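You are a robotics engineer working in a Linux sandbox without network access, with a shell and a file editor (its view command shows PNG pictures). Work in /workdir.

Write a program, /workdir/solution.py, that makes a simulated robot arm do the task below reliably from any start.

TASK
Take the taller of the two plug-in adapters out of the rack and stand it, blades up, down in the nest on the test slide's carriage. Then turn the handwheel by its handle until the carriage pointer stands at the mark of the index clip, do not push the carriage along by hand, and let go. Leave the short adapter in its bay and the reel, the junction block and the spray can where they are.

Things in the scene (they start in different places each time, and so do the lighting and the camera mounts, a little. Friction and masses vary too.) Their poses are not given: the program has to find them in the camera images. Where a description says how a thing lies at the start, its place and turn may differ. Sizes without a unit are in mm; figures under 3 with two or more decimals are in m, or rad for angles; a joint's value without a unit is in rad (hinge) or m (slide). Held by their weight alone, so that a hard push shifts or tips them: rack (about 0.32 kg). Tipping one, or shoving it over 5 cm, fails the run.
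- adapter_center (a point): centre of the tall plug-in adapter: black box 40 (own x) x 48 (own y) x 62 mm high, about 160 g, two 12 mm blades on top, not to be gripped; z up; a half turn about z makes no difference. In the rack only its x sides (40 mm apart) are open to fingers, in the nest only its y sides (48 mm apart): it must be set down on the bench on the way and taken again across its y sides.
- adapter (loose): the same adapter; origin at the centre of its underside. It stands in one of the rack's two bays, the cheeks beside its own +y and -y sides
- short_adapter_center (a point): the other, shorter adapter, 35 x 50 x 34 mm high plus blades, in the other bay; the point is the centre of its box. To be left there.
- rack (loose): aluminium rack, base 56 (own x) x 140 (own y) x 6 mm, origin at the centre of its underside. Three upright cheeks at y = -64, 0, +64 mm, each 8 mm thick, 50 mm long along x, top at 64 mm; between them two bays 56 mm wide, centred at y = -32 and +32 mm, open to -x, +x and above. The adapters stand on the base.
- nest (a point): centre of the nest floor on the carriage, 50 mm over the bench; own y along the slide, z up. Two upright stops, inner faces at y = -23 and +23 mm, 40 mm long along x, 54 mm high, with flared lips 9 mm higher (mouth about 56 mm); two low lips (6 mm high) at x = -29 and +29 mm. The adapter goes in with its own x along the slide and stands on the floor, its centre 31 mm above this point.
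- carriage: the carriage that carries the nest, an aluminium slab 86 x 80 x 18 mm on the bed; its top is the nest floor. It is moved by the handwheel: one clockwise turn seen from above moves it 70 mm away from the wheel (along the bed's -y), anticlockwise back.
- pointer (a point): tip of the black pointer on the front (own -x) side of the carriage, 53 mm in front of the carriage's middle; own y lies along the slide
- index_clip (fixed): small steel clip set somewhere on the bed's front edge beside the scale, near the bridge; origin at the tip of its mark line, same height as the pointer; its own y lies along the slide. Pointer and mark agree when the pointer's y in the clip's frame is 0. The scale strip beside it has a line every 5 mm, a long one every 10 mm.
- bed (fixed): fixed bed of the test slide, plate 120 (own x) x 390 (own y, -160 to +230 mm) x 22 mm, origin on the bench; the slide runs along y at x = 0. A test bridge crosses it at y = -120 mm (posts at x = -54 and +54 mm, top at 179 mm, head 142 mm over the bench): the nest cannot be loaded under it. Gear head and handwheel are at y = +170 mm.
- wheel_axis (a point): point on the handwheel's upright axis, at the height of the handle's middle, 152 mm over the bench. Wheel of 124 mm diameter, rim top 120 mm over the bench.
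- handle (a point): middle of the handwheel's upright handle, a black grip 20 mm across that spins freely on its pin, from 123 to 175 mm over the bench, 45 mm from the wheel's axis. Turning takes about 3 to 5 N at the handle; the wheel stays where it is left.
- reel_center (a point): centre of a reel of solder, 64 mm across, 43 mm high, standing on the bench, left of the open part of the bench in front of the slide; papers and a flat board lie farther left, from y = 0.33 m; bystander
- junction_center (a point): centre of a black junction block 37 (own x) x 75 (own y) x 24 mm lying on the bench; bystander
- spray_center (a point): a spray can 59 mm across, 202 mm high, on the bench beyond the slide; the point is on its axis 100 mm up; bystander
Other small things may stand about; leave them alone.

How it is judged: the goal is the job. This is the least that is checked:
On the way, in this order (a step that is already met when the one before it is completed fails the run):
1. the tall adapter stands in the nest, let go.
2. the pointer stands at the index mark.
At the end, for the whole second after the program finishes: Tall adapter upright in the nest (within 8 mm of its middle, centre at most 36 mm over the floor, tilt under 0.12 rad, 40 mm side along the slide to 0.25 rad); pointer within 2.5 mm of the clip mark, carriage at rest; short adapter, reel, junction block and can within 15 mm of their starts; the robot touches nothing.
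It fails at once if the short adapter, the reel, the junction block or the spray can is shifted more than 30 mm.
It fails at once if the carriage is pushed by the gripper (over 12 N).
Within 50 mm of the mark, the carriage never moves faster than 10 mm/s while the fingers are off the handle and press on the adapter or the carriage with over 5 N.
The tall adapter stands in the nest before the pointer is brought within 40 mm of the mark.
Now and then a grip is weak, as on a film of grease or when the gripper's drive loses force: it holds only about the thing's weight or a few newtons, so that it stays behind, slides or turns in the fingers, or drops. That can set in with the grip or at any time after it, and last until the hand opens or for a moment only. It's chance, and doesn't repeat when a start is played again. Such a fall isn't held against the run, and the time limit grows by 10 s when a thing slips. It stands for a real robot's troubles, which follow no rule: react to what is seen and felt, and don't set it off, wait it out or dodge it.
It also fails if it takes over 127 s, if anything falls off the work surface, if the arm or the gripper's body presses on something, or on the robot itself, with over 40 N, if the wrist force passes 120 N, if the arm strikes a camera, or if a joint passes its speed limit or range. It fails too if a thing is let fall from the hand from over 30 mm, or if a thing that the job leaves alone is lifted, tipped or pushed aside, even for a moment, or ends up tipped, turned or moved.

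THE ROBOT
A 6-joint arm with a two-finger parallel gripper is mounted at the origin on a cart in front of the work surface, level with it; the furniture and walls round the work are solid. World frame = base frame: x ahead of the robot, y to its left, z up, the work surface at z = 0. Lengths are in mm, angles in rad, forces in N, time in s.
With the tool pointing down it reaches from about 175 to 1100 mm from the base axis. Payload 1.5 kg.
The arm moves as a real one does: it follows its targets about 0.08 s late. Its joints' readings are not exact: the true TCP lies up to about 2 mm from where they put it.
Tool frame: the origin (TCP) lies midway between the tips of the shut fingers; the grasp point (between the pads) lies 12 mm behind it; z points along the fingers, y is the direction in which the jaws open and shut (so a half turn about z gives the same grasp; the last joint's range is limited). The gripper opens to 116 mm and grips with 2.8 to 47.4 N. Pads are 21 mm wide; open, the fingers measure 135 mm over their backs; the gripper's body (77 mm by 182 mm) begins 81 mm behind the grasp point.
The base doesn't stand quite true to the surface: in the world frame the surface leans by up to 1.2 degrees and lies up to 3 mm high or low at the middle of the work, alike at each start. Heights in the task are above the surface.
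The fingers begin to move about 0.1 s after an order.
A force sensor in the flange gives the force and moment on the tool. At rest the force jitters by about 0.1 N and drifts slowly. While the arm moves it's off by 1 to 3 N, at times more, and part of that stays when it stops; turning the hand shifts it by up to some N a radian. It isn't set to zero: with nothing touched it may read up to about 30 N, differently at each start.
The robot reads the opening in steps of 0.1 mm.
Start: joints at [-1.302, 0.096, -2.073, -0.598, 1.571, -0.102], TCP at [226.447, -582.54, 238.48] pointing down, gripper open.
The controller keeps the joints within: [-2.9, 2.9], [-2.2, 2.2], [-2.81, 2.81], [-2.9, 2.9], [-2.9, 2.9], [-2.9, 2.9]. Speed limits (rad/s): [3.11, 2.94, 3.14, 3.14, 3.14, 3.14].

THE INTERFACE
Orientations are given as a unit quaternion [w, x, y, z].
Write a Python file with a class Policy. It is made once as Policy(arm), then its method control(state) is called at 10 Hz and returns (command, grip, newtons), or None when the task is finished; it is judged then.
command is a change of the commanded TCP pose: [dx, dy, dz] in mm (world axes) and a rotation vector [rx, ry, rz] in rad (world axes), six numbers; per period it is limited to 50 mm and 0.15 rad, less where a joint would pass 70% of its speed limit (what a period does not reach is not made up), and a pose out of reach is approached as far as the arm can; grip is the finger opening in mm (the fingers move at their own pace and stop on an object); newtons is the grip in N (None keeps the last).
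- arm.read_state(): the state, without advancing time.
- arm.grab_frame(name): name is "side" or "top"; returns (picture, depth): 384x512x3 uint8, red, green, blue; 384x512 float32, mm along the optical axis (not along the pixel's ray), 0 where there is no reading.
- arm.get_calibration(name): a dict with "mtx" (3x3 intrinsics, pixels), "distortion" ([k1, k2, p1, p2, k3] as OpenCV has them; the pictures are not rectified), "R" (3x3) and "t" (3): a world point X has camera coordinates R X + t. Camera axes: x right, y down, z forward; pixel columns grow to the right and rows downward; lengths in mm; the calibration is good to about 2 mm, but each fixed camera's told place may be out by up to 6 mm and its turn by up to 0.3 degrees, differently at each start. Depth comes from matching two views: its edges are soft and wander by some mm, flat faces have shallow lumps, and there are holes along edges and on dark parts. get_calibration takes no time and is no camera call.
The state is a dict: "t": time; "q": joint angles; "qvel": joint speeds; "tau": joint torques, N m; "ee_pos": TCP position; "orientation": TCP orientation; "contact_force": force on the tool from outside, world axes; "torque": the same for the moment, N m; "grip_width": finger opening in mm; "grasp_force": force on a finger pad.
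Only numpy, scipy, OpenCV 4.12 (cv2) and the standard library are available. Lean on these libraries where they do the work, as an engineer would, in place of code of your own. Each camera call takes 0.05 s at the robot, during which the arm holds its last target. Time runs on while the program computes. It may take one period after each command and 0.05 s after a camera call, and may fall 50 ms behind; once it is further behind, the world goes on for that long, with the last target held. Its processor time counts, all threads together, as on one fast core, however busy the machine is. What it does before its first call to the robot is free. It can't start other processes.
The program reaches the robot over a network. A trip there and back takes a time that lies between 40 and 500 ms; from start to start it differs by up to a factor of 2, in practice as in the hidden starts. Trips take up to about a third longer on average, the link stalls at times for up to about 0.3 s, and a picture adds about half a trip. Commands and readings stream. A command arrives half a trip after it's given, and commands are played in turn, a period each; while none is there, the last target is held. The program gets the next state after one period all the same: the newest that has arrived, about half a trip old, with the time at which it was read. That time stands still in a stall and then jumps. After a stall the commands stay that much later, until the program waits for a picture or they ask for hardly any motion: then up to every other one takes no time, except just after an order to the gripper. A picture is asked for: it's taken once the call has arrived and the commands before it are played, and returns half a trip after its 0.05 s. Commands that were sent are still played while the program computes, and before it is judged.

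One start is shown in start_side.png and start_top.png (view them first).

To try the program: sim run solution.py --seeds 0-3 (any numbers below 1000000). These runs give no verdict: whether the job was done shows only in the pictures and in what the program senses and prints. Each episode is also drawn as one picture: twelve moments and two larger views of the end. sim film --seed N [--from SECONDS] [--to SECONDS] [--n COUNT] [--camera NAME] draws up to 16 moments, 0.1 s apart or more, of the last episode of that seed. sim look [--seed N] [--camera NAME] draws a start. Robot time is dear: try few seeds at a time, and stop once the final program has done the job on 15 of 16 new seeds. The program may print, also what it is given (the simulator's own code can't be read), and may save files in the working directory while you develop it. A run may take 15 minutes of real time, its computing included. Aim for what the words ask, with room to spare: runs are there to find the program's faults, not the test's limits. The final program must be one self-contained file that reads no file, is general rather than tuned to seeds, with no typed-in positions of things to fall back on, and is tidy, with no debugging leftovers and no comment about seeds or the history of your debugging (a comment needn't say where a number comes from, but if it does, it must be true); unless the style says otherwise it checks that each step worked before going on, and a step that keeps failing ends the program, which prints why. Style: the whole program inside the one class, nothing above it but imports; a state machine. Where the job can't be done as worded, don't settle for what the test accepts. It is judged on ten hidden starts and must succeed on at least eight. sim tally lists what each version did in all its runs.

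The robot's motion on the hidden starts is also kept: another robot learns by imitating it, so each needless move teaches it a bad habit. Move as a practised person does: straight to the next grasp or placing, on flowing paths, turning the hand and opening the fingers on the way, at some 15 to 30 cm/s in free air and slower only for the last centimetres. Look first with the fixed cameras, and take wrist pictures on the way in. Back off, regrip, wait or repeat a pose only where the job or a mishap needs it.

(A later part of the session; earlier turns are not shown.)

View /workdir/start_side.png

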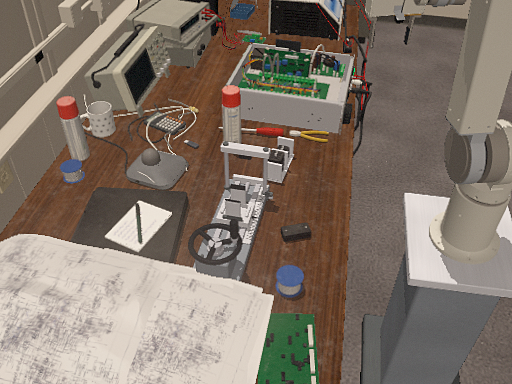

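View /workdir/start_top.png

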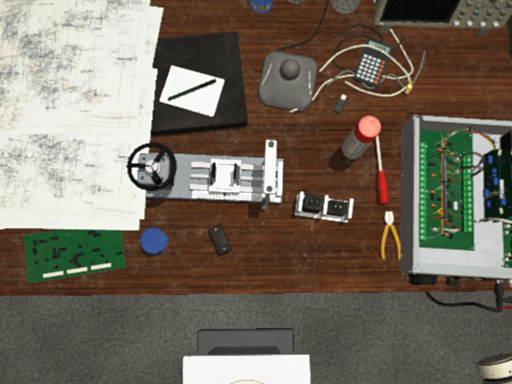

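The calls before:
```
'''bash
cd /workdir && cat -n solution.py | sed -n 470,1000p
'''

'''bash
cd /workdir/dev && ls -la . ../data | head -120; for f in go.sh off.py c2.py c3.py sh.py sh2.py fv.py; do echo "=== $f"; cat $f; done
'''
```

```text
   470	
   471	    @staticmethod
   472	    def place(frame, points):
   473	        """Points given in a flat frame, in the bench frame."""
   474	        points = np.array(points, float)
   475	        c, s = np.cos(frame[2]), np.sin(frame[2])
   476	        points[..., :2] = points[..., :2] @ [[c, s], [-s, c]] + np.asarray(frame[:2])
   477	        return points
   478	
   479	    def nearest_yaw(self, yaw):
   480	        """Of the hand yaws that give the same grasp, the reachable one nearest the present."""
   481	        options = [y for y in yaw + np.pi * np.arange(-3, 4) if self.YAW_RANGE[0] < y < self.YAW_RANGE[1]]
   482	        return min(options, key=lambda y: abs(y - self.pose[3]))
   483	
   484	    def handle_pose(self, angle, yaw):
   485	        xy = self.WHEEL + self.CRANK * np.array([np.cos(angle), np.sin(angle)])
   486	        return np.r_[self.place(self.bed, [*xy, self.HANDLE_Z]), yaw, 0]
   487	
   488	    def over_nest(self, height):
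   489	        """Hand pose over the slide's loading place."""
   490	        return np.r_[self.place(self.bed, [0, 10, height]), self.nearest_yaw(self.bed[2] - np.pi / 2), 0]
   491	
   492	    def cells(self, points):
   493	        i = np.rint((points[..., 0] - self.MAP_X[0]) / self.CELL).astype(int)
   494	        j = np.rint((points[..., 1] - self.MAP_Y[0]) / self.CELL).astype(int)
   495	        return np.clip(i, 0, len(self.MAP_X) - 1), np.clip(j, 0, len(self.MAP_Y) - 1)
   496	
   497	    def widened(self, radius):
   498	        """The highest thing within `radius` of each cell."""
   499	        size = 2 * int(round(radius / self.CELL)) + 1
   500	        return cv2.dilate(self.relief, cv2.getStructuringElement(cv2.MORPH_ELLIPSE, (size, size)))
   501	
   502	    def map_bench(self, view):
   503	        """Height of whatever stands on the bench, and which cells are bare bench."""
   504	        filled = ndimage.distance_transform_edt(np.isnan(view.height), return_distances=False, return_indices=True)
   505	        height = cv2.medianBlur(view.height[tuple(filled)], 3)
   506	        seen = np.isfinite(view.height) & (height < 225) & (height > 0)
   507	        self.relief = np.zeros((len(self.MAP_X), len(self.MAP_Y)), np.float32)
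   508	        np.maximum.at(self.relief, self.cells(view.points[seen]), height[seen])
   509	        np.maximum.at(self.relief, self.cells(self.place(self.bed, self.patch(0, -120, 64, 13, 0))), 179)
   510	        grid = self.grid(self.MAP_X, self.MAP_Y, 0)
   511	        self.relief[np.linalg.norm(grid[..., :2] - self.place(self.bed, self.WHEEL), axis=-1) < 55] = 175
   512	        level = self.sample(cv2.GaussianBlur(height, (0, 0), 1.5), (0, 0, 0), grid)
   513	        self.bare = abs(level) < 9
   514	        self.beyond = level < -40
   515	        self.relief[self.bare & (self.relief < 14)] = 0
   516	        self.under_fingers, self.under_body, self.under_leaning_body = map(self.widened, (48, 104, 170))
   517	
   518	    def floor(self, poses):
   519	        """Lowest height at which the hand, and what it holds, may travel."""
   520	        cells = self.cells(poses)
   521	        below = self.TIP if self.held is None else max(self.hold, self.HOLD)
   522	        lean = abs(poses[..., 4])
   523	        palm = self.PALM * np.cos(lean) - 55 * np.sin(lean)
   524	        body = np.where(lean > 0.1, self.under_leaning_body[cells], self.under_body[cells])
   525	        return np.maximum(self.under_fingers[cells] + below, body - palm) + self.MARGIN
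   526	
   527	    def route(self, goal, rise=0.0):
   528	        """Waypoints of the lowest arch to the goal that clears everything, starting at `rise` or higher."""
   529	        share = np.linspace(0, 1, 60)
   530	        line = self.pose + share[:, None] * (goal - self.pose)
   531	        floor = self.floor(line)
   532	        floor[[0, -1]] = np.maximum(floor[[0, -1]], [max(self.pose[2], rise), goal[2]])
   533	        line[:, 2] = floor
   534	        hull = ConvexHull(np.r_[np.c_[share, floor], [[0, -1], [1, -1]]]).vertices
   535	        arch = line[np.sort(hull[hull < len(share)])]
   536	        return [(arch[0], self.NEAR)] + [(pose, self.FAST) for pose in arch[1:]] + [(goal, self.NEAR)]
   537	
   538	    def has_room(self, pose, gap, opening=None):
   539	        """Whether the hand's body, and the fingers if an opening is given, clear the height map by `gap`."""
   540	        levels = np.linspace(self.PALM, self.BACK, 6 if pose[4] else 1)
   541	        parts = [self.patch(0, 0, 23 + gap, 91 + gap, -z) for z in levels]
   542	        parts.append(self.patch(-39, 0, 16 + gap, 16 + gap, 8 - self.PALM))   # bracket on the body's side
   543	        if opening is not None:
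   544	            parts += [self.patch(0, side * (opening / 2 + 5), 10 + gap / 2, 5 + gap / 2, self.TIP - 8)
   545	                      for side in (-1, 1)]
   546	        points = pose[:3] + self.attitude(pose).apply(np.vstack([part.reshape(-1, 3) for part in parts]))
   547	        return np.all(points[:, 2] > self.relief[self.cells(points)] + 4)
   548	
   549	    def first_with_room(self, grasps, fingers=True):
   550	        """The first of the grasps that leaves ample room, else the first that leaves any."""
   551	        for gap in (6, 1):
   552	            for grasp in grasps:
   553	                if self.has_room(grasp.pose, gap, grasp.opening if fingers else None):
   554	                    return grasp
   555	        return None
   556	
   557	    def grasp_in_rack(self, x=0.0):
   558	        """Across the x sides: upright if there is room, else leaning away from the bridge."""
   559	        at, yaw = self.place(self.rack, [x, self.bay]), self.nearest_yaw(self.rack[2] - np.pi / 2)
   560	        # The steeper the lean, the higher the grip, so that the fingers stay clear of the cheeks.
   561	        ways = ((0, self.HOLD), (0.2, self.HOLD), (0.35, self.HOLD), (0.5, 40), (0.65, 46))
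   562	        grasps = [SimpleNamespace(pose=np.r_[at, 6 + hold, yaw, side * lean], opening=self.OPEN, floor=6.0)
   563	                  for lean, hold in ways for side in (1, -1)]
   564	        return self.first_with_room(grasps, fingers=False)
   565	
   566	    def grasp_loose(self, view, found):
   567	        """Grasp for an adapter that has left the hand. `floor` is None unless it stands upright."""
   568	        def grasp(z, yaw, lean, opening, floor=None, end_lean=0.0, end_height=28.0):
   569	            return SimpleNamespace(pose=np.r_[found.pose[:2], z, yaw, lean], opening=opening,
   570	                                   floor=floor, end_lean=end_lean, end_height=end_height)
   571	
   572	        along = found.pose[2]   # the long side's direction; at this hand yaw the jaws span the short side
   573	        short, long = self.nearest_yaw(along), self.nearest_yaw(along + np.pi / 2)
   574	        x, y = self.place((0, 0, -self.rack[2]), found.pose[:2] - self.rack[:2])
   575	        if abs(x) < 16 and abs(y - self.bay) < 10 and 58 < found.top < 78:
   576	            return self.grasp_in_rack(x)
   577	        on_bench = np.mean(self.bare[self.cells(self.place(found.pose, self.patch(0, 0, 14, 14, 0)))]) > 0.7
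   578	        options = []
   579	        if on_bench and found.top > 55:
   580	            options += [grasp(z, yaw, lean, opening, floor=0.0)
   581	                        for lean in (0, 0.3, -0.3) for z in (self.HOLD, 46)
   582	                        for yaw, opening in ((long, self.OPEN), (short, self.OPEN), (long, 60), (short, 54))]
   583	        elif on_bench:
   584	            # Lean over the blades, then through a quarter turn; less when pointing away from the base.
   585	            blades = self.blade_direction(view, found)
   586	            side = np.sign(np.cos(short - blades))
   587	            lean = -side * (np.pi / 4 + 0.17 * np.cos(blades - np.arctan2(found.pose[1], found.pose[0])))
   588	            options += [grasp(found.top / 2 + 4, short, lean, opening, None, lean + side * np.pi / 2, 30.0)
   589	                        for opening in (self.OPEN, 60)]
   590	        # Else any hold that gets it to a free place; not lengthwise, which would be on the blades.
   591	        yaws = (short, long) if found.length < 56 else (short,)
   592	        options += [grasp(max(found.top - depth, 20), yaw + twist, lean, opening)
   593	                    for twist in (0, 0.25, -0.25) for lean in (0, 0.3, -0.3) for depth in (22, 10)
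   594	                    for yaw in yaws for opening in (self.OPEN, 60)]
   595	        return self.first_with_room(options)
   596	
   597	    def choose_spot(self, height, yaws, lean, turn=0.0):
   598	        """Hand pose on the bench least off the way to the nest, with room to turn upright by `turn`."""
   599	        def distance(blocked):
   600	            return ndimage.distance_transform_edt(~blocked) * self.CELL
   601	
   602	        brink = distance(self.beyond)
   603	        things = ~self.bare & (brink > 16)
   604	        room = np.minimum.reduce([distance(things) - 52, distance(self.relief > 100) - 96, brink - 45])
   605	        spots = self.grid(self.MAP_X, self.MAP_Y, 0)[room > 0, :2]
   606	        ample = 12 if turn else 25
   607	        cost = 15 * np.maximum(ample - room[room > 0], 0)
   608	        for end, weight in ((self.pose[:2], 1.0), (self.place(self.bed, [0, self.carriage]), 1.2)):
   609	            climb = self.under_fingers[self.cells(np.linspace(spots, end, 20))].max(0)
   610	            cost += weight * (np.linalg.norm(spots - end, axis=1) + 3 * np.maximum(climb - 120, 0))
   611	        while np.isfinite(cost).any():
   612	            spot = spots[cost.argmin()]
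   613	            for yaw in yaws:
   614	                sweep = np.linspace([*spot, height, yaw, lean], [*spot, height, yaw + turn, 0], 12 if turn else 1)
   615	                if all(self.has_room(pose, 6) for pose in sweep):
   616	                    return sweep[0]
   617	            cost[np.linalg.norm(spots - spot, axis=1) < 14] = np.inf
   618	        return None
   619	
   620	    # ------------------------------------------------------------------ vision
   621	
   622	    def look(self, fit_bench=False):
   623	        """A top picture, with each pixel's point in the bench frame; NaN where there is no depth."""
   624	        colour, depth = self.arm.grab_frame("top")
   625	        self.state = self.arm.read_state()
   626	        world = (self.rays * depth[..., None] - self.cal["t"]) @ self.cal["R"]
   627	        world[depth == 0] = np.nan
   628	        if fit_bench:
   629	            self.fit_bench(world, colour)
   630	        points = (world - self.bench_origin) @ self.bench_turn.as_matrix()
   631	        colour = colour.astype(np.float32)
   632	        return SimpleNamespace(colour=colour, grey=cv2.cvtColor(colour, cv2.COLOR_RGB2GRAY),
   633	                               points=points, height=points[..., 2].astype(np.float32))
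   634	
   635	    def fit_bench(self, world, colour):
   636	        """Plane through the brown wood near z = 0."""
   637	        wood = (abs(world[..., 2]) < 25) & (colour[..., 0] > 1.3 * colour[..., 2])
   638	        points = world[wood & (abs(world[..., 1]) < 330) & (abs(world[..., 0] - 550) < 250)]
   639	        basis = np.c_[points[:, :2], np.ones(len(points))]
   640	        keep = np.ones(len(points), bool)
   641	        for _ in range(4):
   642	            plane = np.linalg.lstsq(basis[keep], points[keep, 2], rcond=None)[0]
   643	            error = points[:, 2] - basis @ plane
   644	            keep = abs(error) < 2.5 * error[keep].std()
   645	        self.bench_turn = Rotation.from_rotvec([plane[1], -plane[0], 0])
   646	        self.bench_origin = np.array([0, 0, plane[2]])
   647	
   648	    @staticmethod
   649	    def grid(xs, ys, z):
   650	        return np.dstack(np.broadcast_arrays(np.asarray(xs, float)[:, None], np.asarray(ys, float), z))
   651	
   652	    def patch(self, x, y, half_x, half_y, z):
   653	        """A level rectangle of points about 2 mm apart."""
   654	        return self.grid(np.linspace(x - half_x, x + half_x, int(half_x) + 1),
   655	                         np.linspace(y - half_y, y + half_y, int(half_y) + 1), z)
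   656	
   657	    def sample(self, image, frame, points, how=cv2.INTER_LINEAR):
   658	        """The image's values at a 2-D array of points given in a flat frame."""
   659	        world = self.place(frame, points) @ self.bench_turn.as_matrix().T + self.bench_origin
   660	        camera = world @ self.cal["R"].T + self.cal["t"]
   661	        ray = camera[..., :2] / camera[..., 2:]
   662	        k1, k2 = self.cal["distortion"][:2]
   663	        radius2 = (ray ** 2).sum(-1, keepdims=True)
   664	        pixels = ray * (1 + k1 * radius2 + k2 * radius2 ** 2) * np.diag(self.cal["mtx"])[:2] + self.cal["mtx"][:2, 2]
   665	        return cv2.remap(image, pixels.astype(np.float32), None, how, borderMode=cv2.BORDER_REPLICATE)
   666	
   667	    @staticmethod
   668	    def edge(a, b, z):
   669	        """Rows (x, y, z, nx, ny) along an edge that is brighter on its left."""
   670	        a, b = np.array(a, float), np.array(b, float)
   671	        length = np.linalg.norm(b - a)
   672	        count = int(length / 3) + 2
   673	        normal = np.array([a[1] - b[1], b[0] - a[0]]) / length
   674	        return np.c_[np.linspace(a, b, count), np.tile([z, *normal], (count, 1))]
   675	
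   676	    def outline(self, x, y, half_x, half_y, z):
   677	        """Edges of a bright rectangle."""
   678	        corners = [x, y] + np.array([[-1, -1], [1, -1], [1, 1], [-1, 1], [-1, -1]]) * [half_x, half_y]
   679	        return np.vstack([self.edge(a, b, z)[1:-1] for a, b in zip(corners, corners[1:])])
   680	
   681	    @staticmethod
   682	    def across(edges, distances):
   683	        """Points at the given distances along each edge point's normal."""
   684	        normals = np.c_[edges[:, 3:], np.zeros(len(edges))]
   685	        return edges[:, None, :3] + distances[:, None] * normals[:, None]
   686	
   687	    def fit_edges(self, image, edges, pose, reaches, turn=True):
   688	        """Flat pose that lays model edges on the image's, and which of them fit."""
   689	        pose, fits = np.array(pose, float), np.zeros(len(edges), bool)
   690	        lever = (edges[:, 0] * edges[:, 4] - edges[:, 1] * edges[:, 3]) / 100
   691	        jacobian = np.c_[edges[:, 3:], lever * turn]
   692	        for reach in reaches if len(edges) else ():
   693	            distances = np.arange(-reach - 2, reach + 2.1, 0.25)
   694	            profiles = self.sample(image, pose, self.across(edges, distances), cv2.INTER_CUBIC)
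   695	            slope = ndimage.gaussian_filter1d(profiles, 3, order=1)[:, 8:-8]
   696	            shift = distances[8:-8][slope.argmax(1)]
   697	            found = (abs(shift) < reach) & (slope.max(1) > 0.6)
   698	            step = optimize.least_squares(lambda d: np.r_[(jacobian @ d - shift)[found], 0.05 * d], np.zeros(3),
   699	                                          loss="cauchy", f_scale=reach / 3).x
   700	            pose = np.r_[self.place(pose, step[:2]), pose[2] + step[2] / 100]
   701	            fits = found & (abs(jacobian @ step - shift) < 1.5)
   702	        return pose, fits
   703	
   704	    @staticmethod
   705	    def search(layers, xs, ys, reach):
   706	        """Best score and flat pose of a pattern; a layer is a mask and the boxes it should fill."""
   707	        step = xs[1] - xs[0]
   708	        x, y = step * np.mgrid[-(reach // step):reach // step + 1, -(reach // step):reach // step + 1]
   709	        best = (-1.0,)
   710	        for yaw in np.radians(np.arange(-90, 90, 6)):
   711	            u, v = np.cos(yaw) * x + np.sin(yaw) * y, np.cos(yaw) * y - np.sin(yaw) * x
   712	            score = 0
   713	            for mask, boxes in layers:
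   714	                kernel = np.any([(abs(u - bx) <= hx) & (abs(v - by) <= hy) for bx, by, hx, hy in boxes], axis=0)
   715	                score = score + cv2.filter2D(np.float32(mask), -1, kernel / kernel.sum()) / len(layers)
   716	            i, j = np.unravel_index(score.argmax(), score.shape)
   717	            best = max(best, (score[i, j], xs[i], ys[j], yaw))
   718	        return best[0], np.array(best[1:])
   719	
   720	    def find_bed(self, view):
   721	        """The wheel's dark rim and the bridge give a first pose, their edges and the plate's the fine one."""
   722	        xs, ys = np.arange(350.0, 850.0, 2), np.arange(-300.0, 450.0, 2)
   723	        plane = self.grid(xs, ys, 114)
   724	        height = self.sample(view.height, (0, 0, 0), plane, cv2.INTER_NEAREST)
   725	        grey = self.sample(view.grey, (0, 0, 0), plane)
   726	        rim = np.float32(~(abs(height - 110) > 35)) * np.clip((110 - grey) / 70, 0, 1)
   727	        ring = abs(2 * np.hypot(*np.mgrid[-32:33, -32:33]) - 56) < 4
   728	        score = cv2.filter2D(rim, -1, ring / ring.sum())
   729	        i, j = np.unravel_index(score.argmax(), score.shape)
   730	        yaws = np.arange(-0.8, 0.8, 0.005)
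   731	        bar = self.patch(0, -290, 50, 4, 175).reshape(-1, 3)
   732	        bars = np.array([self.place((xs[i], ys[j], yaw), bar) for yaw in yaws])
   733	        hits = np.mean(abs(self.sample(view.height, (0, 0, 0), bars, cv2.INTER_NEAREST) - 175) < 20, axis=1)
   734	        yaw = yaws[hits >= 0.8 * hits.max()].mean()
   735	        around = np.linspace(0, 2 * np.pi, 90, endpoint=False)
   736	        outward = np.c_[np.cos(around), np.sin(around)]
   737	        edges = np.vstack([self.outline(0, -120, 64, 13, 175),
   738	                           self.edge((59, -60), (59, 100), 22), self.edge((-59, 100), (-59, -70), 22),
   739	                           np.c_[self.WHEEL + 61.5 * outward, np.full(90, 114), outward]])
   740	        first = np.r_[self.place((xs[i], ys[j], yaw), -self.WHEEL), yaw]
   741	        pose, fits = self.fit_edges(view.grey, edges, first, (10, 6, 4, 3))
   742	        return pose if fits.mean() > 0.5 else None
   743	
   744	    def find_rack(self, view):
   745	        """Three bright cheeks with dark bays between them and bare bench beside."""
   746	        xs, ys = np.arange(270.0, 720.0, 3), np.arange(-420.0, 100.0, 3)
   747	        plane = self.grid(xs, ys, 64)
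   748	        grey = self.sample(view.grey, (0, 0, 0), plane)
   749	        height = self.sample(view.height, (0, 0, 0), plane, cv2.INTER_NEAREST)
   750	        raised = ~(abs(height - 55) > 28)
   751	        score, pose = self.search([(raised & (grey > 85), [(0, y, 22, 3) for y in (-64, 0, 64)]),
   752	                                   (raised & (grey < 85), [(0, y, 14, 16) for y in (-32, 32)]),
   753	                                   (abs(height) < 18, [(x, 0, 5, 60) for x in (-46, 46)])], xs, ys, 84)
   754	        edges = np.vstack([self.outline(0, y, 25, 4.5, 64) for y in (-64, 0, 64)])
   755	        return self.fit_edges(view.grey, edges, pose, (6, 3, 2))[0] if score > 0.7 else None
   756	
   757	    def find_clip(self, view):
   758	        """Bed y of the mark: the middle of the grey tab that stands out over the brown wood."""
   759	        xs, ys = np.arange(-76, -65.9, 0.5), np.arange(-160, -40, 0.25)
   760	        tint = np.log((view.colour[..., 2] + 5) / (view.colour[..., 0] + 5))
   761	        level = self.contrast(tint, xs, ys, 21, 3, 0)
   762	        flanks = np.maximum(np.interp(ys - 17, ys, level), np.interp(ys + 17, ys, level))
   763	        middle = ys[(level - flanks).argmax()]
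   764	        slope = self.contrast(tint, xs, ys, 21, 1.25, 1)
   765	        sides = [ys[np.where(abs(ys - middle + 9 * sign) < 6, sign * slope, -np.inf).argmax()] for sign in (1, -1)]
   766	        return np.mean(sides)
   767	
   768	    def contrast(self, image, xs, ys, z, width, order):
   769	        """Derivative along the slide of the image averaged over `xs`: order 1 shows edges, 2 dark lines."""
   770	        strip = self.sample(image, self.bed, self.grid(xs, ys, z), cv2.INTER_CUBIC).mean(0)
   771	        return ndimage.gaussian_filter1d(strip, width / (ys[1] - ys[0]), order=order)
   772	
   773	    def carriage_cues(self, view, guess):
   774	        """The carriage's shift from `guess` by its pointer, its slab's end and the foot of a stop."""
   775	        shifts = np.arange(-12, 12.1, 0.25)
   776	        near = abs(shifts) <= 4.5
   777	        shade = np.log(view.grey + 10)
   778	        cues = [self.contrast(view.grey, np.arange(-50, -44.9, 0.5), guess + shifts, 28, 2, 2),
   779	                -self.contrast(shade, np.r_[-41:-26, 33:42], guess + 39.6 + shifts, 50, 1, 1),
   780	                self.contrast(shade, np.arange(-18, 19), guess + 36.7 + shifts, 52, 1, 1)]
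   781	        return [shifts[near][cue[near].argmax()] for cue in cues]
   782	
   783	    def find_carriage(self, view):
   784	        """Bed y of the empty carriage: the nest's two dark stops, averaged with pointer and slab."""
   785	        ys = np.arange(-100, 90, 0.25)
   786	        shade = self.contrast(np.log(view.grey + 10), np.arange(-15, 16, 2), ys, 97, 1.5, 0)
   787	        stops = ys[(np.interp(ys - 27, ys, shade) + np.interp(ys + 27, ys, shade)).argmin()]
   788	        shifts = np.array([0, *self.carriage_cues(view, stops)[:2]])
   789	        return stops + shifts[abs(shifts - np.median(shifts)) < 2].mean()
   790	
   791	    def carriage_error(self, view):
   792	        """How far the carriage is short of the mark: the median of two things seen and the turns made."""
   793	        pointer, slab, foot = self.carriage_cues(view, self.mark)
   794	        behind_post = self.mark < -108
   795	        return np.median([foot if behind_post else pointer, slab, (self.crank_angle - self.goal_angle) * self.LEAD])
   796	
   797	    def find_crank(self, view):
   798	        """Angle of the handle in the bed frame: the spokes give it finely, height tells which spoke."""
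   799	        angles = np.radians(np.arange(360))
   800	        radial = np.c_[np.cos(angles), np.sin(angles), np.zeros(360)][:, None]
   801	        tangent = np.cross([0, 0, 1], radial)
   802	        spokes = [*self.WHEEL, 114] + np.arange(16, 40, 2)[:, None] * radial
   803	        shade = np.log(view.grey + 10)
   804	        contrast = sum(sign * self.sample(shade, self.bed, spokes + side * tangent).mean(1)
   805	                       for side, sign in ((-7, 1), (-2, -1), (2, -1), (7, 1)))
   806	        options = contrast.reshape(3, 120).sum(0).argmax() + np.array([0, 120, 240])
   807	        tops = self.patch(*self.WHEEL, 5, 5, 172).reshape(-1, 3) + self.CRANK * radial[options]
   808	        heights = self.sample(np.nan_to_num(view.height, nan=135), self.bed, tops).mean(1)
   809	        return angles[options[heights.argmax()]]
   810	
   811	    def is_loaded(self, view):
   812	        """Whether the adapter's dark top is at its height over the nest; None if that is hidden."""
   813	        top = self.patch(0, self.carriage, 15, 11, self.NEST_FLOOR + 62)
   814	        cover = (view.height > 200) | ((view.height > 150) & (view.grey > 100))
   815	        clear = self.sample(np.float32(ndimage.binary_dilation(cover, iterations=5)), self.bed, top) < 0.5
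   816	        heights = self.sample(view.height, self.bed, top, cv2.INTER_NEAREST)[clear]
   817	        if np.isfinite(heights).sum() < 0.3 * clear.size:
   818	            return None
   819	        dark = np.mean(self.sample(view.grey, self.bed, top)[clear] < 100)
   820	        return bool(dark > 0.8 and abs(np.nanmedian(heights) - self.NEST_FLOOR - 62) < 10)
   821	
   822	    def find_loose_adapter(self, view):
   823	        """Footprint and top of the dark box that has appeared since the survey, or is in its bay."""
   824	        grid = self.grid(self.MAP_X, self.MAP_Y, 0)
   825	        tint = np.log((view.colour[..., 0] + 5) / (view.colour[..., 2] + 5))
   826	        wood = np.median(self.sample(tint, (0, 0, 0), grid)[self.bare])
   827	        arm = ndimage.binary_dilation(view.height > 190, iterations=3)
   828	        black = ndimage.binary_fill_holes((view.grey < 90) & (tint < 0.6 * wood)) & ~arm
   829	        local = self.place((0, 0, -self.rack[2]), view.points[..., :2] - self.rack[:2])
   830	        in_bay = (abs(local[..., 0]) < 30) & (abs(local[..., 1] - self.bay) < 27) & (view.height > 30)
   831	        core = ndimage.binary_opening(black & ((view.height > self.first_view.height + 14) | in_bay), iterations=2)
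   832	        labels, count = ndimage.label(core)
   833	        sizes = ndimage.sum_labels(core, labels, np.arange(1, count + 1))
   834	        if count == 0 or sizes.max() < 110:
   835	            return None
   836	        core = labels == 1 + sizes.argmax()
   837	        top = np.percentile(view.height[ndimage.binary_erosion(core, iterations=2)], 60)
   838	        centre = (*np.median(view.points[core], axis=0)[:2], 0)
   839	        around = ndimage.binary_dilation(core, iterations=4)
   840	        if np.any(ndimage.binary_dilation(arm, iterations=2) & around):
   841	            return None
   842	        # Only over the footprint do both the top and the underside fall inside the silhouette.
   843	        silhouette = black & around & (view.grey < np.median(view.grey[core]) + 22)
   844	        silhouette = np.float32(ndimage.binary_fill_holes(ndimage.binary_closing(silhouette)))
   845	        span = np.arange(-60, 61)
   846	        inside = [self.sample(silhouette, centre, self.grid(span, span, z)) > 0.5 for z in (top, max(top - 62, 0))]
   847	        footprint = ndimage.binary_opening(ndimage.binary_fill_holes(inside[0] & inside[1]), iterations=5)
   848	        if not footprint.any():
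   849	            return None
   850	        middle, (a, b), degrees = cv2.minAreaRect(np.float32(span[np.argwhere(footprint)]))
   851	        pose = np.r_[np.add(centre[:2], middle), np.radians(degrees + 90 * (b > a))]
   852	        return SimpleNamespace(pose=pose, length=max(a, b), top=top)
   853	
   854	    def blade_direction(self, view, found):
   855	        """Direction of the end of a lying adapter from which bright blades stick out."""
   856	        def glint(side):
   857	            blue = self.sample(view.colour[..., 2].copy(), found.pose, self.patch(side * 38, 0, 5, 10, found.top / 2))
   858	            return np.percentile(blue, 92)
   859	
   860	        return found.pose[2] + np.pi * (glint(-1) > glint(1))
   861	
   862	    def sight_hand(self, view):
   863	        """Update the offset between robot and camera from the top face of the hand, if it shows well."""
   864	        pose, turn = self.reading()
   865	        axes = self.bench_turn.inv() * turn
   866	        face = axes.apply(np.vstack([self.patch(0, y, 8, 13, -self.BACK).reshape(-1, 3) for y in (-66, 66)]))[None]
   867	        offset = self.offset.copy()
   868	        for reaches in ((14, 6), (4, 3)):
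   869	            points = pose[:3] + offset + face
   870	            rise = self.sample(view.height, (0, 0, 0), points, cv2.INTER_NEAREST) - points[..., 2]
   871	            rise = rise[abs(rise) < 22]
   872	            if rise.size < 30:
   873	                return
   874	            offset[2] += np.median(rise)
   875	            centre = pose[:3] + offset + axes.apply([0, 0, -self.BACK])
   876	            frame = np.r_[centre[:2], pose[3]]
   877	            edges = self.outline(0, 0, 23, 91.5, centre[2])
   878	            edges[:, 2] += edges[:, 0] * np.sin(pose[4])
   879	            edges[:, 0] *= np.cos(pose[4])
   880	            # An edge is of no use under the wrist, or against something as bright as the hand.
   881	            lines = self.across(edges, np.arange(-reaches[0], reaches[0] + 1))
   882	            hidden = self.sample(view.height, frame, lines, cv2.INTER_NEAREST) > centre[2] + 30
   883	            glare = self.sample(self.first_view.grey, frame, lines) > 150
   884	            edges = edges[~(hidden | glare).any(1)]
   885	            found, fits = self.fit_edges(view.grey, edges, frame, reaches, turn=False)
   886	            offset[:2] += found[:2] - centre[:2]
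   887	        on_sides, on_ends = abs(edges[fits, 3:]).sum(0)
   888	        if on_sides >= 25 and on_ends >= 9:
   889	            self.pose[:3] += offset - self.offset
   890	            self.offset, self.sighted = offset, True
```

```text
.:
total 184
drwxr-xr-x 2 agent agent  4096 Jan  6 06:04 .
drwxr-xr-x 6 agent agent  4096 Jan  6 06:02 ..
-rw-r--r-- 1 agent agent  1523 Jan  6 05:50 c2.py
-rw-r--r-- 1 agent agent   770 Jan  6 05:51 c3.py
-rw-r--r-- 1 agent agent   432 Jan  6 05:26 cap.py
-rw-r--r-- 1 agent agent   226 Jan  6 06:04 cap1.py
-rw-r--r-- 1 agent agent  1694 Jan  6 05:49 cue.py
-rw-r--r-- 1 agent agent   496 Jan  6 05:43 drop.txt
-rw-r--r-- 1 agent agent  1486 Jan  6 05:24 exp1.py
-rw-r--r-- 1 agent agent   693 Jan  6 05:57 fa.py
-rw-r--r-- 1 agent agent   838 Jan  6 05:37 fv.py
-rw-r--r-- 1 agent agent    88 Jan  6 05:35 go.sh
-rw-r--r-- 1 agent agent  1094 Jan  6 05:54 lay.txt
-rw-r--r-- 1 agent agent   212 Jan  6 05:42 ld.py
-rw-r--r-- 1 agent agent  7331 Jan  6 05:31 lib.py
-rw-r--r-- 1 agent agent  1384 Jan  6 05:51 nest.py
-rw-r--r-- 1 agent agent  1268 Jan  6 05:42 off.py
-rw-r--r-- 1 agent agent   441 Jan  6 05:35 pl.py
-rw-r--r-- 1 agent agent  1292 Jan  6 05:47 rec.txt
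-rw-r--r-- 1 agent agent 49246 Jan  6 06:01 run.py
-rw-r--r-- 1 agent agent   861 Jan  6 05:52 sh.py
-rw-r--r-- 1 agent agent   673 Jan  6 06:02 sh2.py
-rw-r--r-- 1 agent agent  1125 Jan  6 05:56 tmp.txt
-rw-r--r-- 1 agent agent   877 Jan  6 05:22 v1.py
-rw-r--r-- 1 agent agent   643 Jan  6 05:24 v2.py
-rw-r--r-- 1 agent agent  1108 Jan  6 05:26 v3.py
-rw-r--r-- 1 agent agent   860 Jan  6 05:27 v4.py
-rw-r--r-- 1 agent agent   471 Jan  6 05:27 v5.py
-rw-r--r-- 1 agent agent   535 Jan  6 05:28 v6.py
-rw-r--r-- 1 agent agent  1085 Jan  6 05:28 v7.py
-rw-r--r-- 1 agent agent  1486 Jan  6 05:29 v8.py
-rw-r--r-- 1 agent agent   849 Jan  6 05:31 v9.py
-rw-r--r-- 1 agent agent   736 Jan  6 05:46 wf.py

../data:
total 297264
drwxr-xr-x 2 agent agent     4096 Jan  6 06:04 .
drwxr-xr-x 6 agent agent     4096 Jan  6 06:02 ..
-rw-r--r-- 1 agent agent  8259641 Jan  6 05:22 cap_1799212938910.pkl
-rw-r--r-- 1 agent agent  8259641 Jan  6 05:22 cap_1799212938941.pkl
-rw-r--r-- 1 agent agent  8259641 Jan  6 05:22 cap_1799212939163.pkl
-rw-r--r-- 1 agent agent  8259641 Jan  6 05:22 cap_1799212939215.pkl
-rw-r--r-- 1 agent agent  2754231 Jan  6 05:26 cap_1799213168931.pkl
-rw-r--r-- 1 agent agent  2754231 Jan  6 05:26 cap_1799213168953.pkl
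-rw-r--r-- 1 agent agent  2754231 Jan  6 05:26 cap_1799213169030.pkl
-rw-r--r-- 1 agent agent  2754231 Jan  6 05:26 cap_1799213169167.pkl
-rw-r--r-- 1 agent agent  2754231 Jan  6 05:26 cap_1799213172794.pkl
-rw-r--r-- 1 agent agent  2754231 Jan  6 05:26 cap_1799213172878.pkl
-rw-r--r-- 1 agent agent  2754231 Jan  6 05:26 cap_1799213173185.pkl
-rw-r--r-- 1 agent agent  2754231 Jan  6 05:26 cap_1799213174133.pkl
-rw-r--r-- 1 agent agent  2754231 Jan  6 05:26 cap_1799213176739.pkl
-rw-r--r-- 1 agent agent  2754231 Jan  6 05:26 cap_1799213177031.pkl
-rw-r--r-- 1 agent agent  2754231 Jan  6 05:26 cap_1799213178006.pkl
-rw-r--r-- 1 agent agent  2754231 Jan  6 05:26 cap_1799213179043.pkl
-rw-r--r-- 1 agent agent  2754231 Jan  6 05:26 cap_1799213180771.pkl
-rw-r--r-- 1 agent agent  2754231 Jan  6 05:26 cap_1799213180808.pkl
-rw-r--r-- 1 agent agent  2754231 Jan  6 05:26 cap_1799213181878.pkl
-rw-r--r-- 1 agent agent  2754231 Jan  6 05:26 cap_1799213182783.pkl
-rw-r--r-- 1 agent agent 16588258 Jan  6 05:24 exp1.pkl
-rw-r--r-- 1 agent agent  7012323 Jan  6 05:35 run_13712046.pkl
-rw-r--r-- 1 agent agent  7021426 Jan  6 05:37 run_13825916.pkl
-rw-r--r-- 1 agent agent  7022082 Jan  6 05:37 run_13825933.pkl
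-rw-r--r-- 1 agent agent  5581317 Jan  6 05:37 run_13825934.pkl
-rw-r--r-- 1 agent agent  7020782 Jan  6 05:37 run_13825936.pkl
-rw-r--r-- 1 agent agent  7025979 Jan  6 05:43 run_14181144.pkl
-rw-r--r-- 1 agent agent  7023385 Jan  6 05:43 run_14181160.pkl
-rw-r--r-- 1 agent agent 16780775 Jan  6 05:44 run_14227475.pkl
-rw-r--r-- 1 agent agent 18187548 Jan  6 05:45 run_14267714.pkl
-rw-r--r-- 1 agent agent  2819981 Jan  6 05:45 run_14317891.pkl
-rw-r--r-- 1 agent agent  9792393 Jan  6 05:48 run_14499809.pkl
-rw-r--r-- 1 agent agent  9799553 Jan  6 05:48 run_14499810.pkl
-rw-r--r-- 1 agent agent  7038970 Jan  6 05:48 run_14499820.pkl
-rw-r--r-- 1 agent agent  7026617 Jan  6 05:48 run_14499838.pkl
-rw-r--r-- 1 agent agent  7027920 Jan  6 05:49 run_14526649.pkl
-rw-r--r-- 1 agent agent  8416655 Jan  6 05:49 run_14527997.pkl
-rw-r--r-- 1 agent agent  2787579 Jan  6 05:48 run_14528552.pkl
-rw-r--r-- 1 agent agent  7034414 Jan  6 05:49 run_14530661.pkl
-rw-r--r-- 1 agent agent  7044823 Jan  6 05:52 run_14751235.pkl
-rw-r--r-- 1 agent agent  7043505 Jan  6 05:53 run_14785854.pkl
-rw-r--r-- 1 agent agent  7064330 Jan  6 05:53 run_14785904.pkl
-rw-r--r-- 1 agent agent  9987602 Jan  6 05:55 run_14875501.pkl
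-rw-r--r-- 1 agent agent  2787585 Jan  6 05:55 run_14937449.pkl
-rw-r--r-- 1 agent agent  2787579 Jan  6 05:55 run_14950777.pkl
-rw-r--r-- 1 agent agent  8526946 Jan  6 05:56 run_14978023.pkl
-rw-r--r-- 1 agent agent  4206838 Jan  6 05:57 run_15018115.pkl
-rw-r--r-- 1 agent agent 15349956 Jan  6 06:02 run_15305676.pkl
-rw-r--r-- 1 agent agent  1377514 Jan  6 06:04 s115.pkl
=== go.sh
cd /workdir; cat solution.py dev/rec.txt $2 > dev/run.py; sim run dev/run.py --seeds $1
=== off.py
import sys,time;sys.path.insert(0,'/workdir')
from lib import *
from solution import Policy
class Arm:
    def __init__(s,d): s.d=d;s.fr=d['top'][0];s.st=d['st']
    def get_calibration(s,n): return s.d[n+'_cal']
    def grab_frame(s,n): return s.fr if n=='top' else s.d['side'][0]
    def read_state(s): return s.st
def start(d):
    p=Policy(Arm(d));p.state=d['st']
    try: next(p.survey())
    except StopIteration as e: assert e.value=='pick',e.value
    return p
if __name__=='__main__':
  A=[]
  for d in load():
    t=time.process_time();p=start(d);t1=time.process_time();g=p.grasp.pose;r=p.route(g+[0,0,72,0,0]);t2=time.process_time();p.pose=g;s=p.choose_spot(34,[0],0)[:2];t3=time.process_time()
    print(p.bed,'%.1f %.1f ph %.1f'%(p.mark,p.carriage,(p.carriage-p.crank_angle*p.LEAD+35)%70-35),g,s,np.array([t1-t,t2-t1,t3-t2]),np.array([q[2] for q,_ in r]).astype(int))
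    im=cv2.applyColorMap(np.clip(p.relief*1.25,0,255).astype(np.uint8),cv2.COLORMAP_TURBO);im[p.bare]//=3;im[p.beyond]=100
    i,j=p.cells(s);cv2.circle(im,(int(j),int(i)),13,(255,255,255))
    for q,_ in r: i,j=p.cells(q);im[i,j]=255
    A.append(cv2.resize(im[::-1,::-1],None,fx=1.6,fy=1.6))
  cv2.imwrite('/workdir/pics/s.png',np.vstack([np.hstack(A[i:i+4]) for i in range(0,20,4)]))
=== c2.py
from fv import *
def allp():
    for d in load(): yield 'cap',start(d)
    for n,r,p in runs():
        if n[-12:-4]>'14': yield n[-12:-4],p
if __name__=='__main__':
  M=[];A=[]
  for n,p in allp():
    v=p.first_view;y0=p.carriage-((p.carriage-p.crank_angle*p.LEAD+35)%70-35-19.85)
    ys=y0+np.arange(-70,70,.25);L=np.log(v.grey+10)
    pr=lambda im,xs,z:p.sample(im,p.bed,p.grid(xs,ys,z),cv2.INTER_CUBIC).mean(0)
    def pk(s,c,w=4):
        m=abs(ys-y0-c)<=w;return ys[m][s[m].argmax()]-y0-c
    g=ndi.gaussian_filter1d;X=np.r_[np.arange(-41,-26,1.),np.arange(33,42,1.)]
    st=g(pr(L,np.arange(-15,16,2),97),6);l2=g(pr(L,np.arange(-14,15,1.),106),7,order=2);sl=g(pr(L,X,50),4,order=1)
    o=[pk(g(pr(v.grey,np.arange(-50,-44.9,.5),28),8,order=2),0),pk(-np.roll(st,108)-np.roll(st,-108),0),pk(np.roll(l2,106)+np.roll(l2,-106),0),pk(-sl,40),pk(sl,-40),pk(np.roll(sl,161)-np.roll(sl,-161),0)]
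    M.append(o)
    if abs(p.carriage-y0)>1.1 or max(map(abs,o))>2: print(n,np.array(o));A.append(np.vstack([p.sample(v.colour,p.bed,p.grid(np.arange(70,-70,-.5),np.arange(240,-150,-.5),114))]))
    if n=='14528552':
        print(p.bed,p.carriage);p.pose=p.grasp.pose;s=p.choose_spot(34,[0],0);print(s,p.place((0,0,-p.bed[2]),s[:2]-p.bed[:2]))
  M=np.array(M);print(M.mean(0),M.std(0),np.corrcoef(M.T),np.median(M[:,[0,2,5]],1).std(),M[:,[0,2,5]].mean(1).std())
  A+=[A[0]*0]*(-len(A)%2)
  cv2.imwrite('/workdir/pics/s.png',np.clip(np.vstack([np.hstack(A[i:i+2]) for i in range(0,len(A),2)]),0,255).astype(np.uint8)[...,::-1])
=== c3.py
from c2 import *
ph=[]
for n,p in allp():
    g=p.grasp.pose.copy();lean=g[4]
    X=p.place(p.bed,p.patch(0,-120,64,13,0)).reshape(-1,3)[:,:2];Q=p.place((0,0,-g[3]),X-g[:2])
    d=np.hypot(np.maximum(abs(Q[:,0])-23,0),np.maximum(abs(Q[:,1])-91.5,0)).min()
    p.pose=g;t=time.process_time();s=p.choose_spot(34.5,[p.bed[2]],lean,-np.pi/2);t=time.process_time()-t
    p.held=40;r=p.route(s+[0,0,16,0,0]);p.pose=np.r_[s[:3],s[3]-np.pi/2,0];r2=p.route(np.r_[p.place(p.bed,[0,p.carriage,175]),p.pose[3:]])
    ph.append((p.carriage-p.crank_angle*p.LEAD+35)%70-35)
    print(n,'ph %.1f clear %.0f lean %.2f'%(ph[-1],d,lean),p.place((0,0,-p.bed[2]),s[:2]-p.bed[:2]).round(),'%.2f'%t,max(q[2] for q,_ in r).round(),max(q[2] for q,_ in r2).round())
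print(np.mean(ph),np.std(ph))
=== sh.py
from fv import *
A=[]
for n,r,p in runs():
    o=[]
    for f in r['frames']:
        if f['name'] in('pick','regrasp'):
            v=view(p,f);p.pose=f['pose'].copy();p.offset=np.zeros(3);p.sighted=False;p.support=np.zeros(2);p.sight_hand(v);ok=p.sighted;q=p.reading()[0]
            o.append('%s%d %.1f %s'%(f['name'][0],ok,q[3],str(p.offset.round(1))+'%.1f'%q[4]))
            if '14267714' in n or len(A)<7:
                c=q[:3]+p.offset+p.attitude(q).apply([0,0,-p.BACK]);im=p.sample(v.colour,(*c[:2],q[3]),p.grid(np.arange(-60,60,.5),np.arange(-115,115,.5),c[2]))
                cv2.rectangle(im,(230-183,120-46),(230+183,120+46),(255,0,0));A.append(im)
    print(n[-12:-4],' | '.join(o))
A+=[A[0]*0]*(-len(A)%4)
cv2.imwrite('/workdir/pics/s.png',np.clip(np.vstack([np.hstack(A[i:i+4]) for i in range(0,len(A),4)]),0,255).astype(np.uint8)[...,::-1])
=== sh2.py
from fv import *
A=[]
for n,r,p in runs(sys.argv[1:]):
    for f in r['frames']:
        if f['name'] in('pick','regrasp'):
            v=view(p,f);p.pose=f['pose'].copy();p.offset=f['offset'].copy();p.sight_hand(v);q=p.reading()[0]
            c=q[:3]+p.offset+p.attitude(q).apply([0,0,-p.BACK])
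            for w in (v,p.first_view):
                im=p.sample(w.colour,(*c[:2],q[3]),p.grid(np.arange(-60,60,.3),np.arange(-120,120,.3),c[2]))
                cv2.rectangle(im,(400-305,200-77),(400+305,200+77),(255,0,0));A.append(im)
cv2.imwrite('/workdir/pics/s.png',np.clip(np.vstack([np.hstack(A[i:i+2]) for i in range(0,len(A),2)]),0,255).astype(np.uint8)[...,::-1])
=== fv.py
import sys;sys.path.insert(0,'/workdir')
from off import *
def runs(ids=None):
    for f in sorted(glob.glob('/workdir/data/run_*.pkl')):
        if ids and not any(i in f for i in ids): continue
        r=pickle.load(open(f,'rb'));f0=r['frames'][0]
        yield f,r,start(dict(top=[f0['fr']],st=f0['st'],top_cal=r['top_cal'],side_cal=r['side_cal']))
def view(p,f):
    p.arm.fr=f['fr'];p.arm.st=f['st'];return p.look()
if __name__=='__main__':
  A=[]
  for n,r,p in runs():
    row=[]
    for f in r['frames']:
        if f['name'] in('take_handle','check_mark'):
            v=view(p,f);row.append(p.sample(v.colour,p.bed,p.grid(np.arange(75,-90,-.45),np.arange(250,-170,-.45),50),cv2.INTER_CUBIC))
    if len(row)==2:A.append(np.hstack(row))
  cv2.imwrite('/workdir/pics/s.png',np.clip(np.vstack(A),0,255).astype(np.uint8)[...,::-1])
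```

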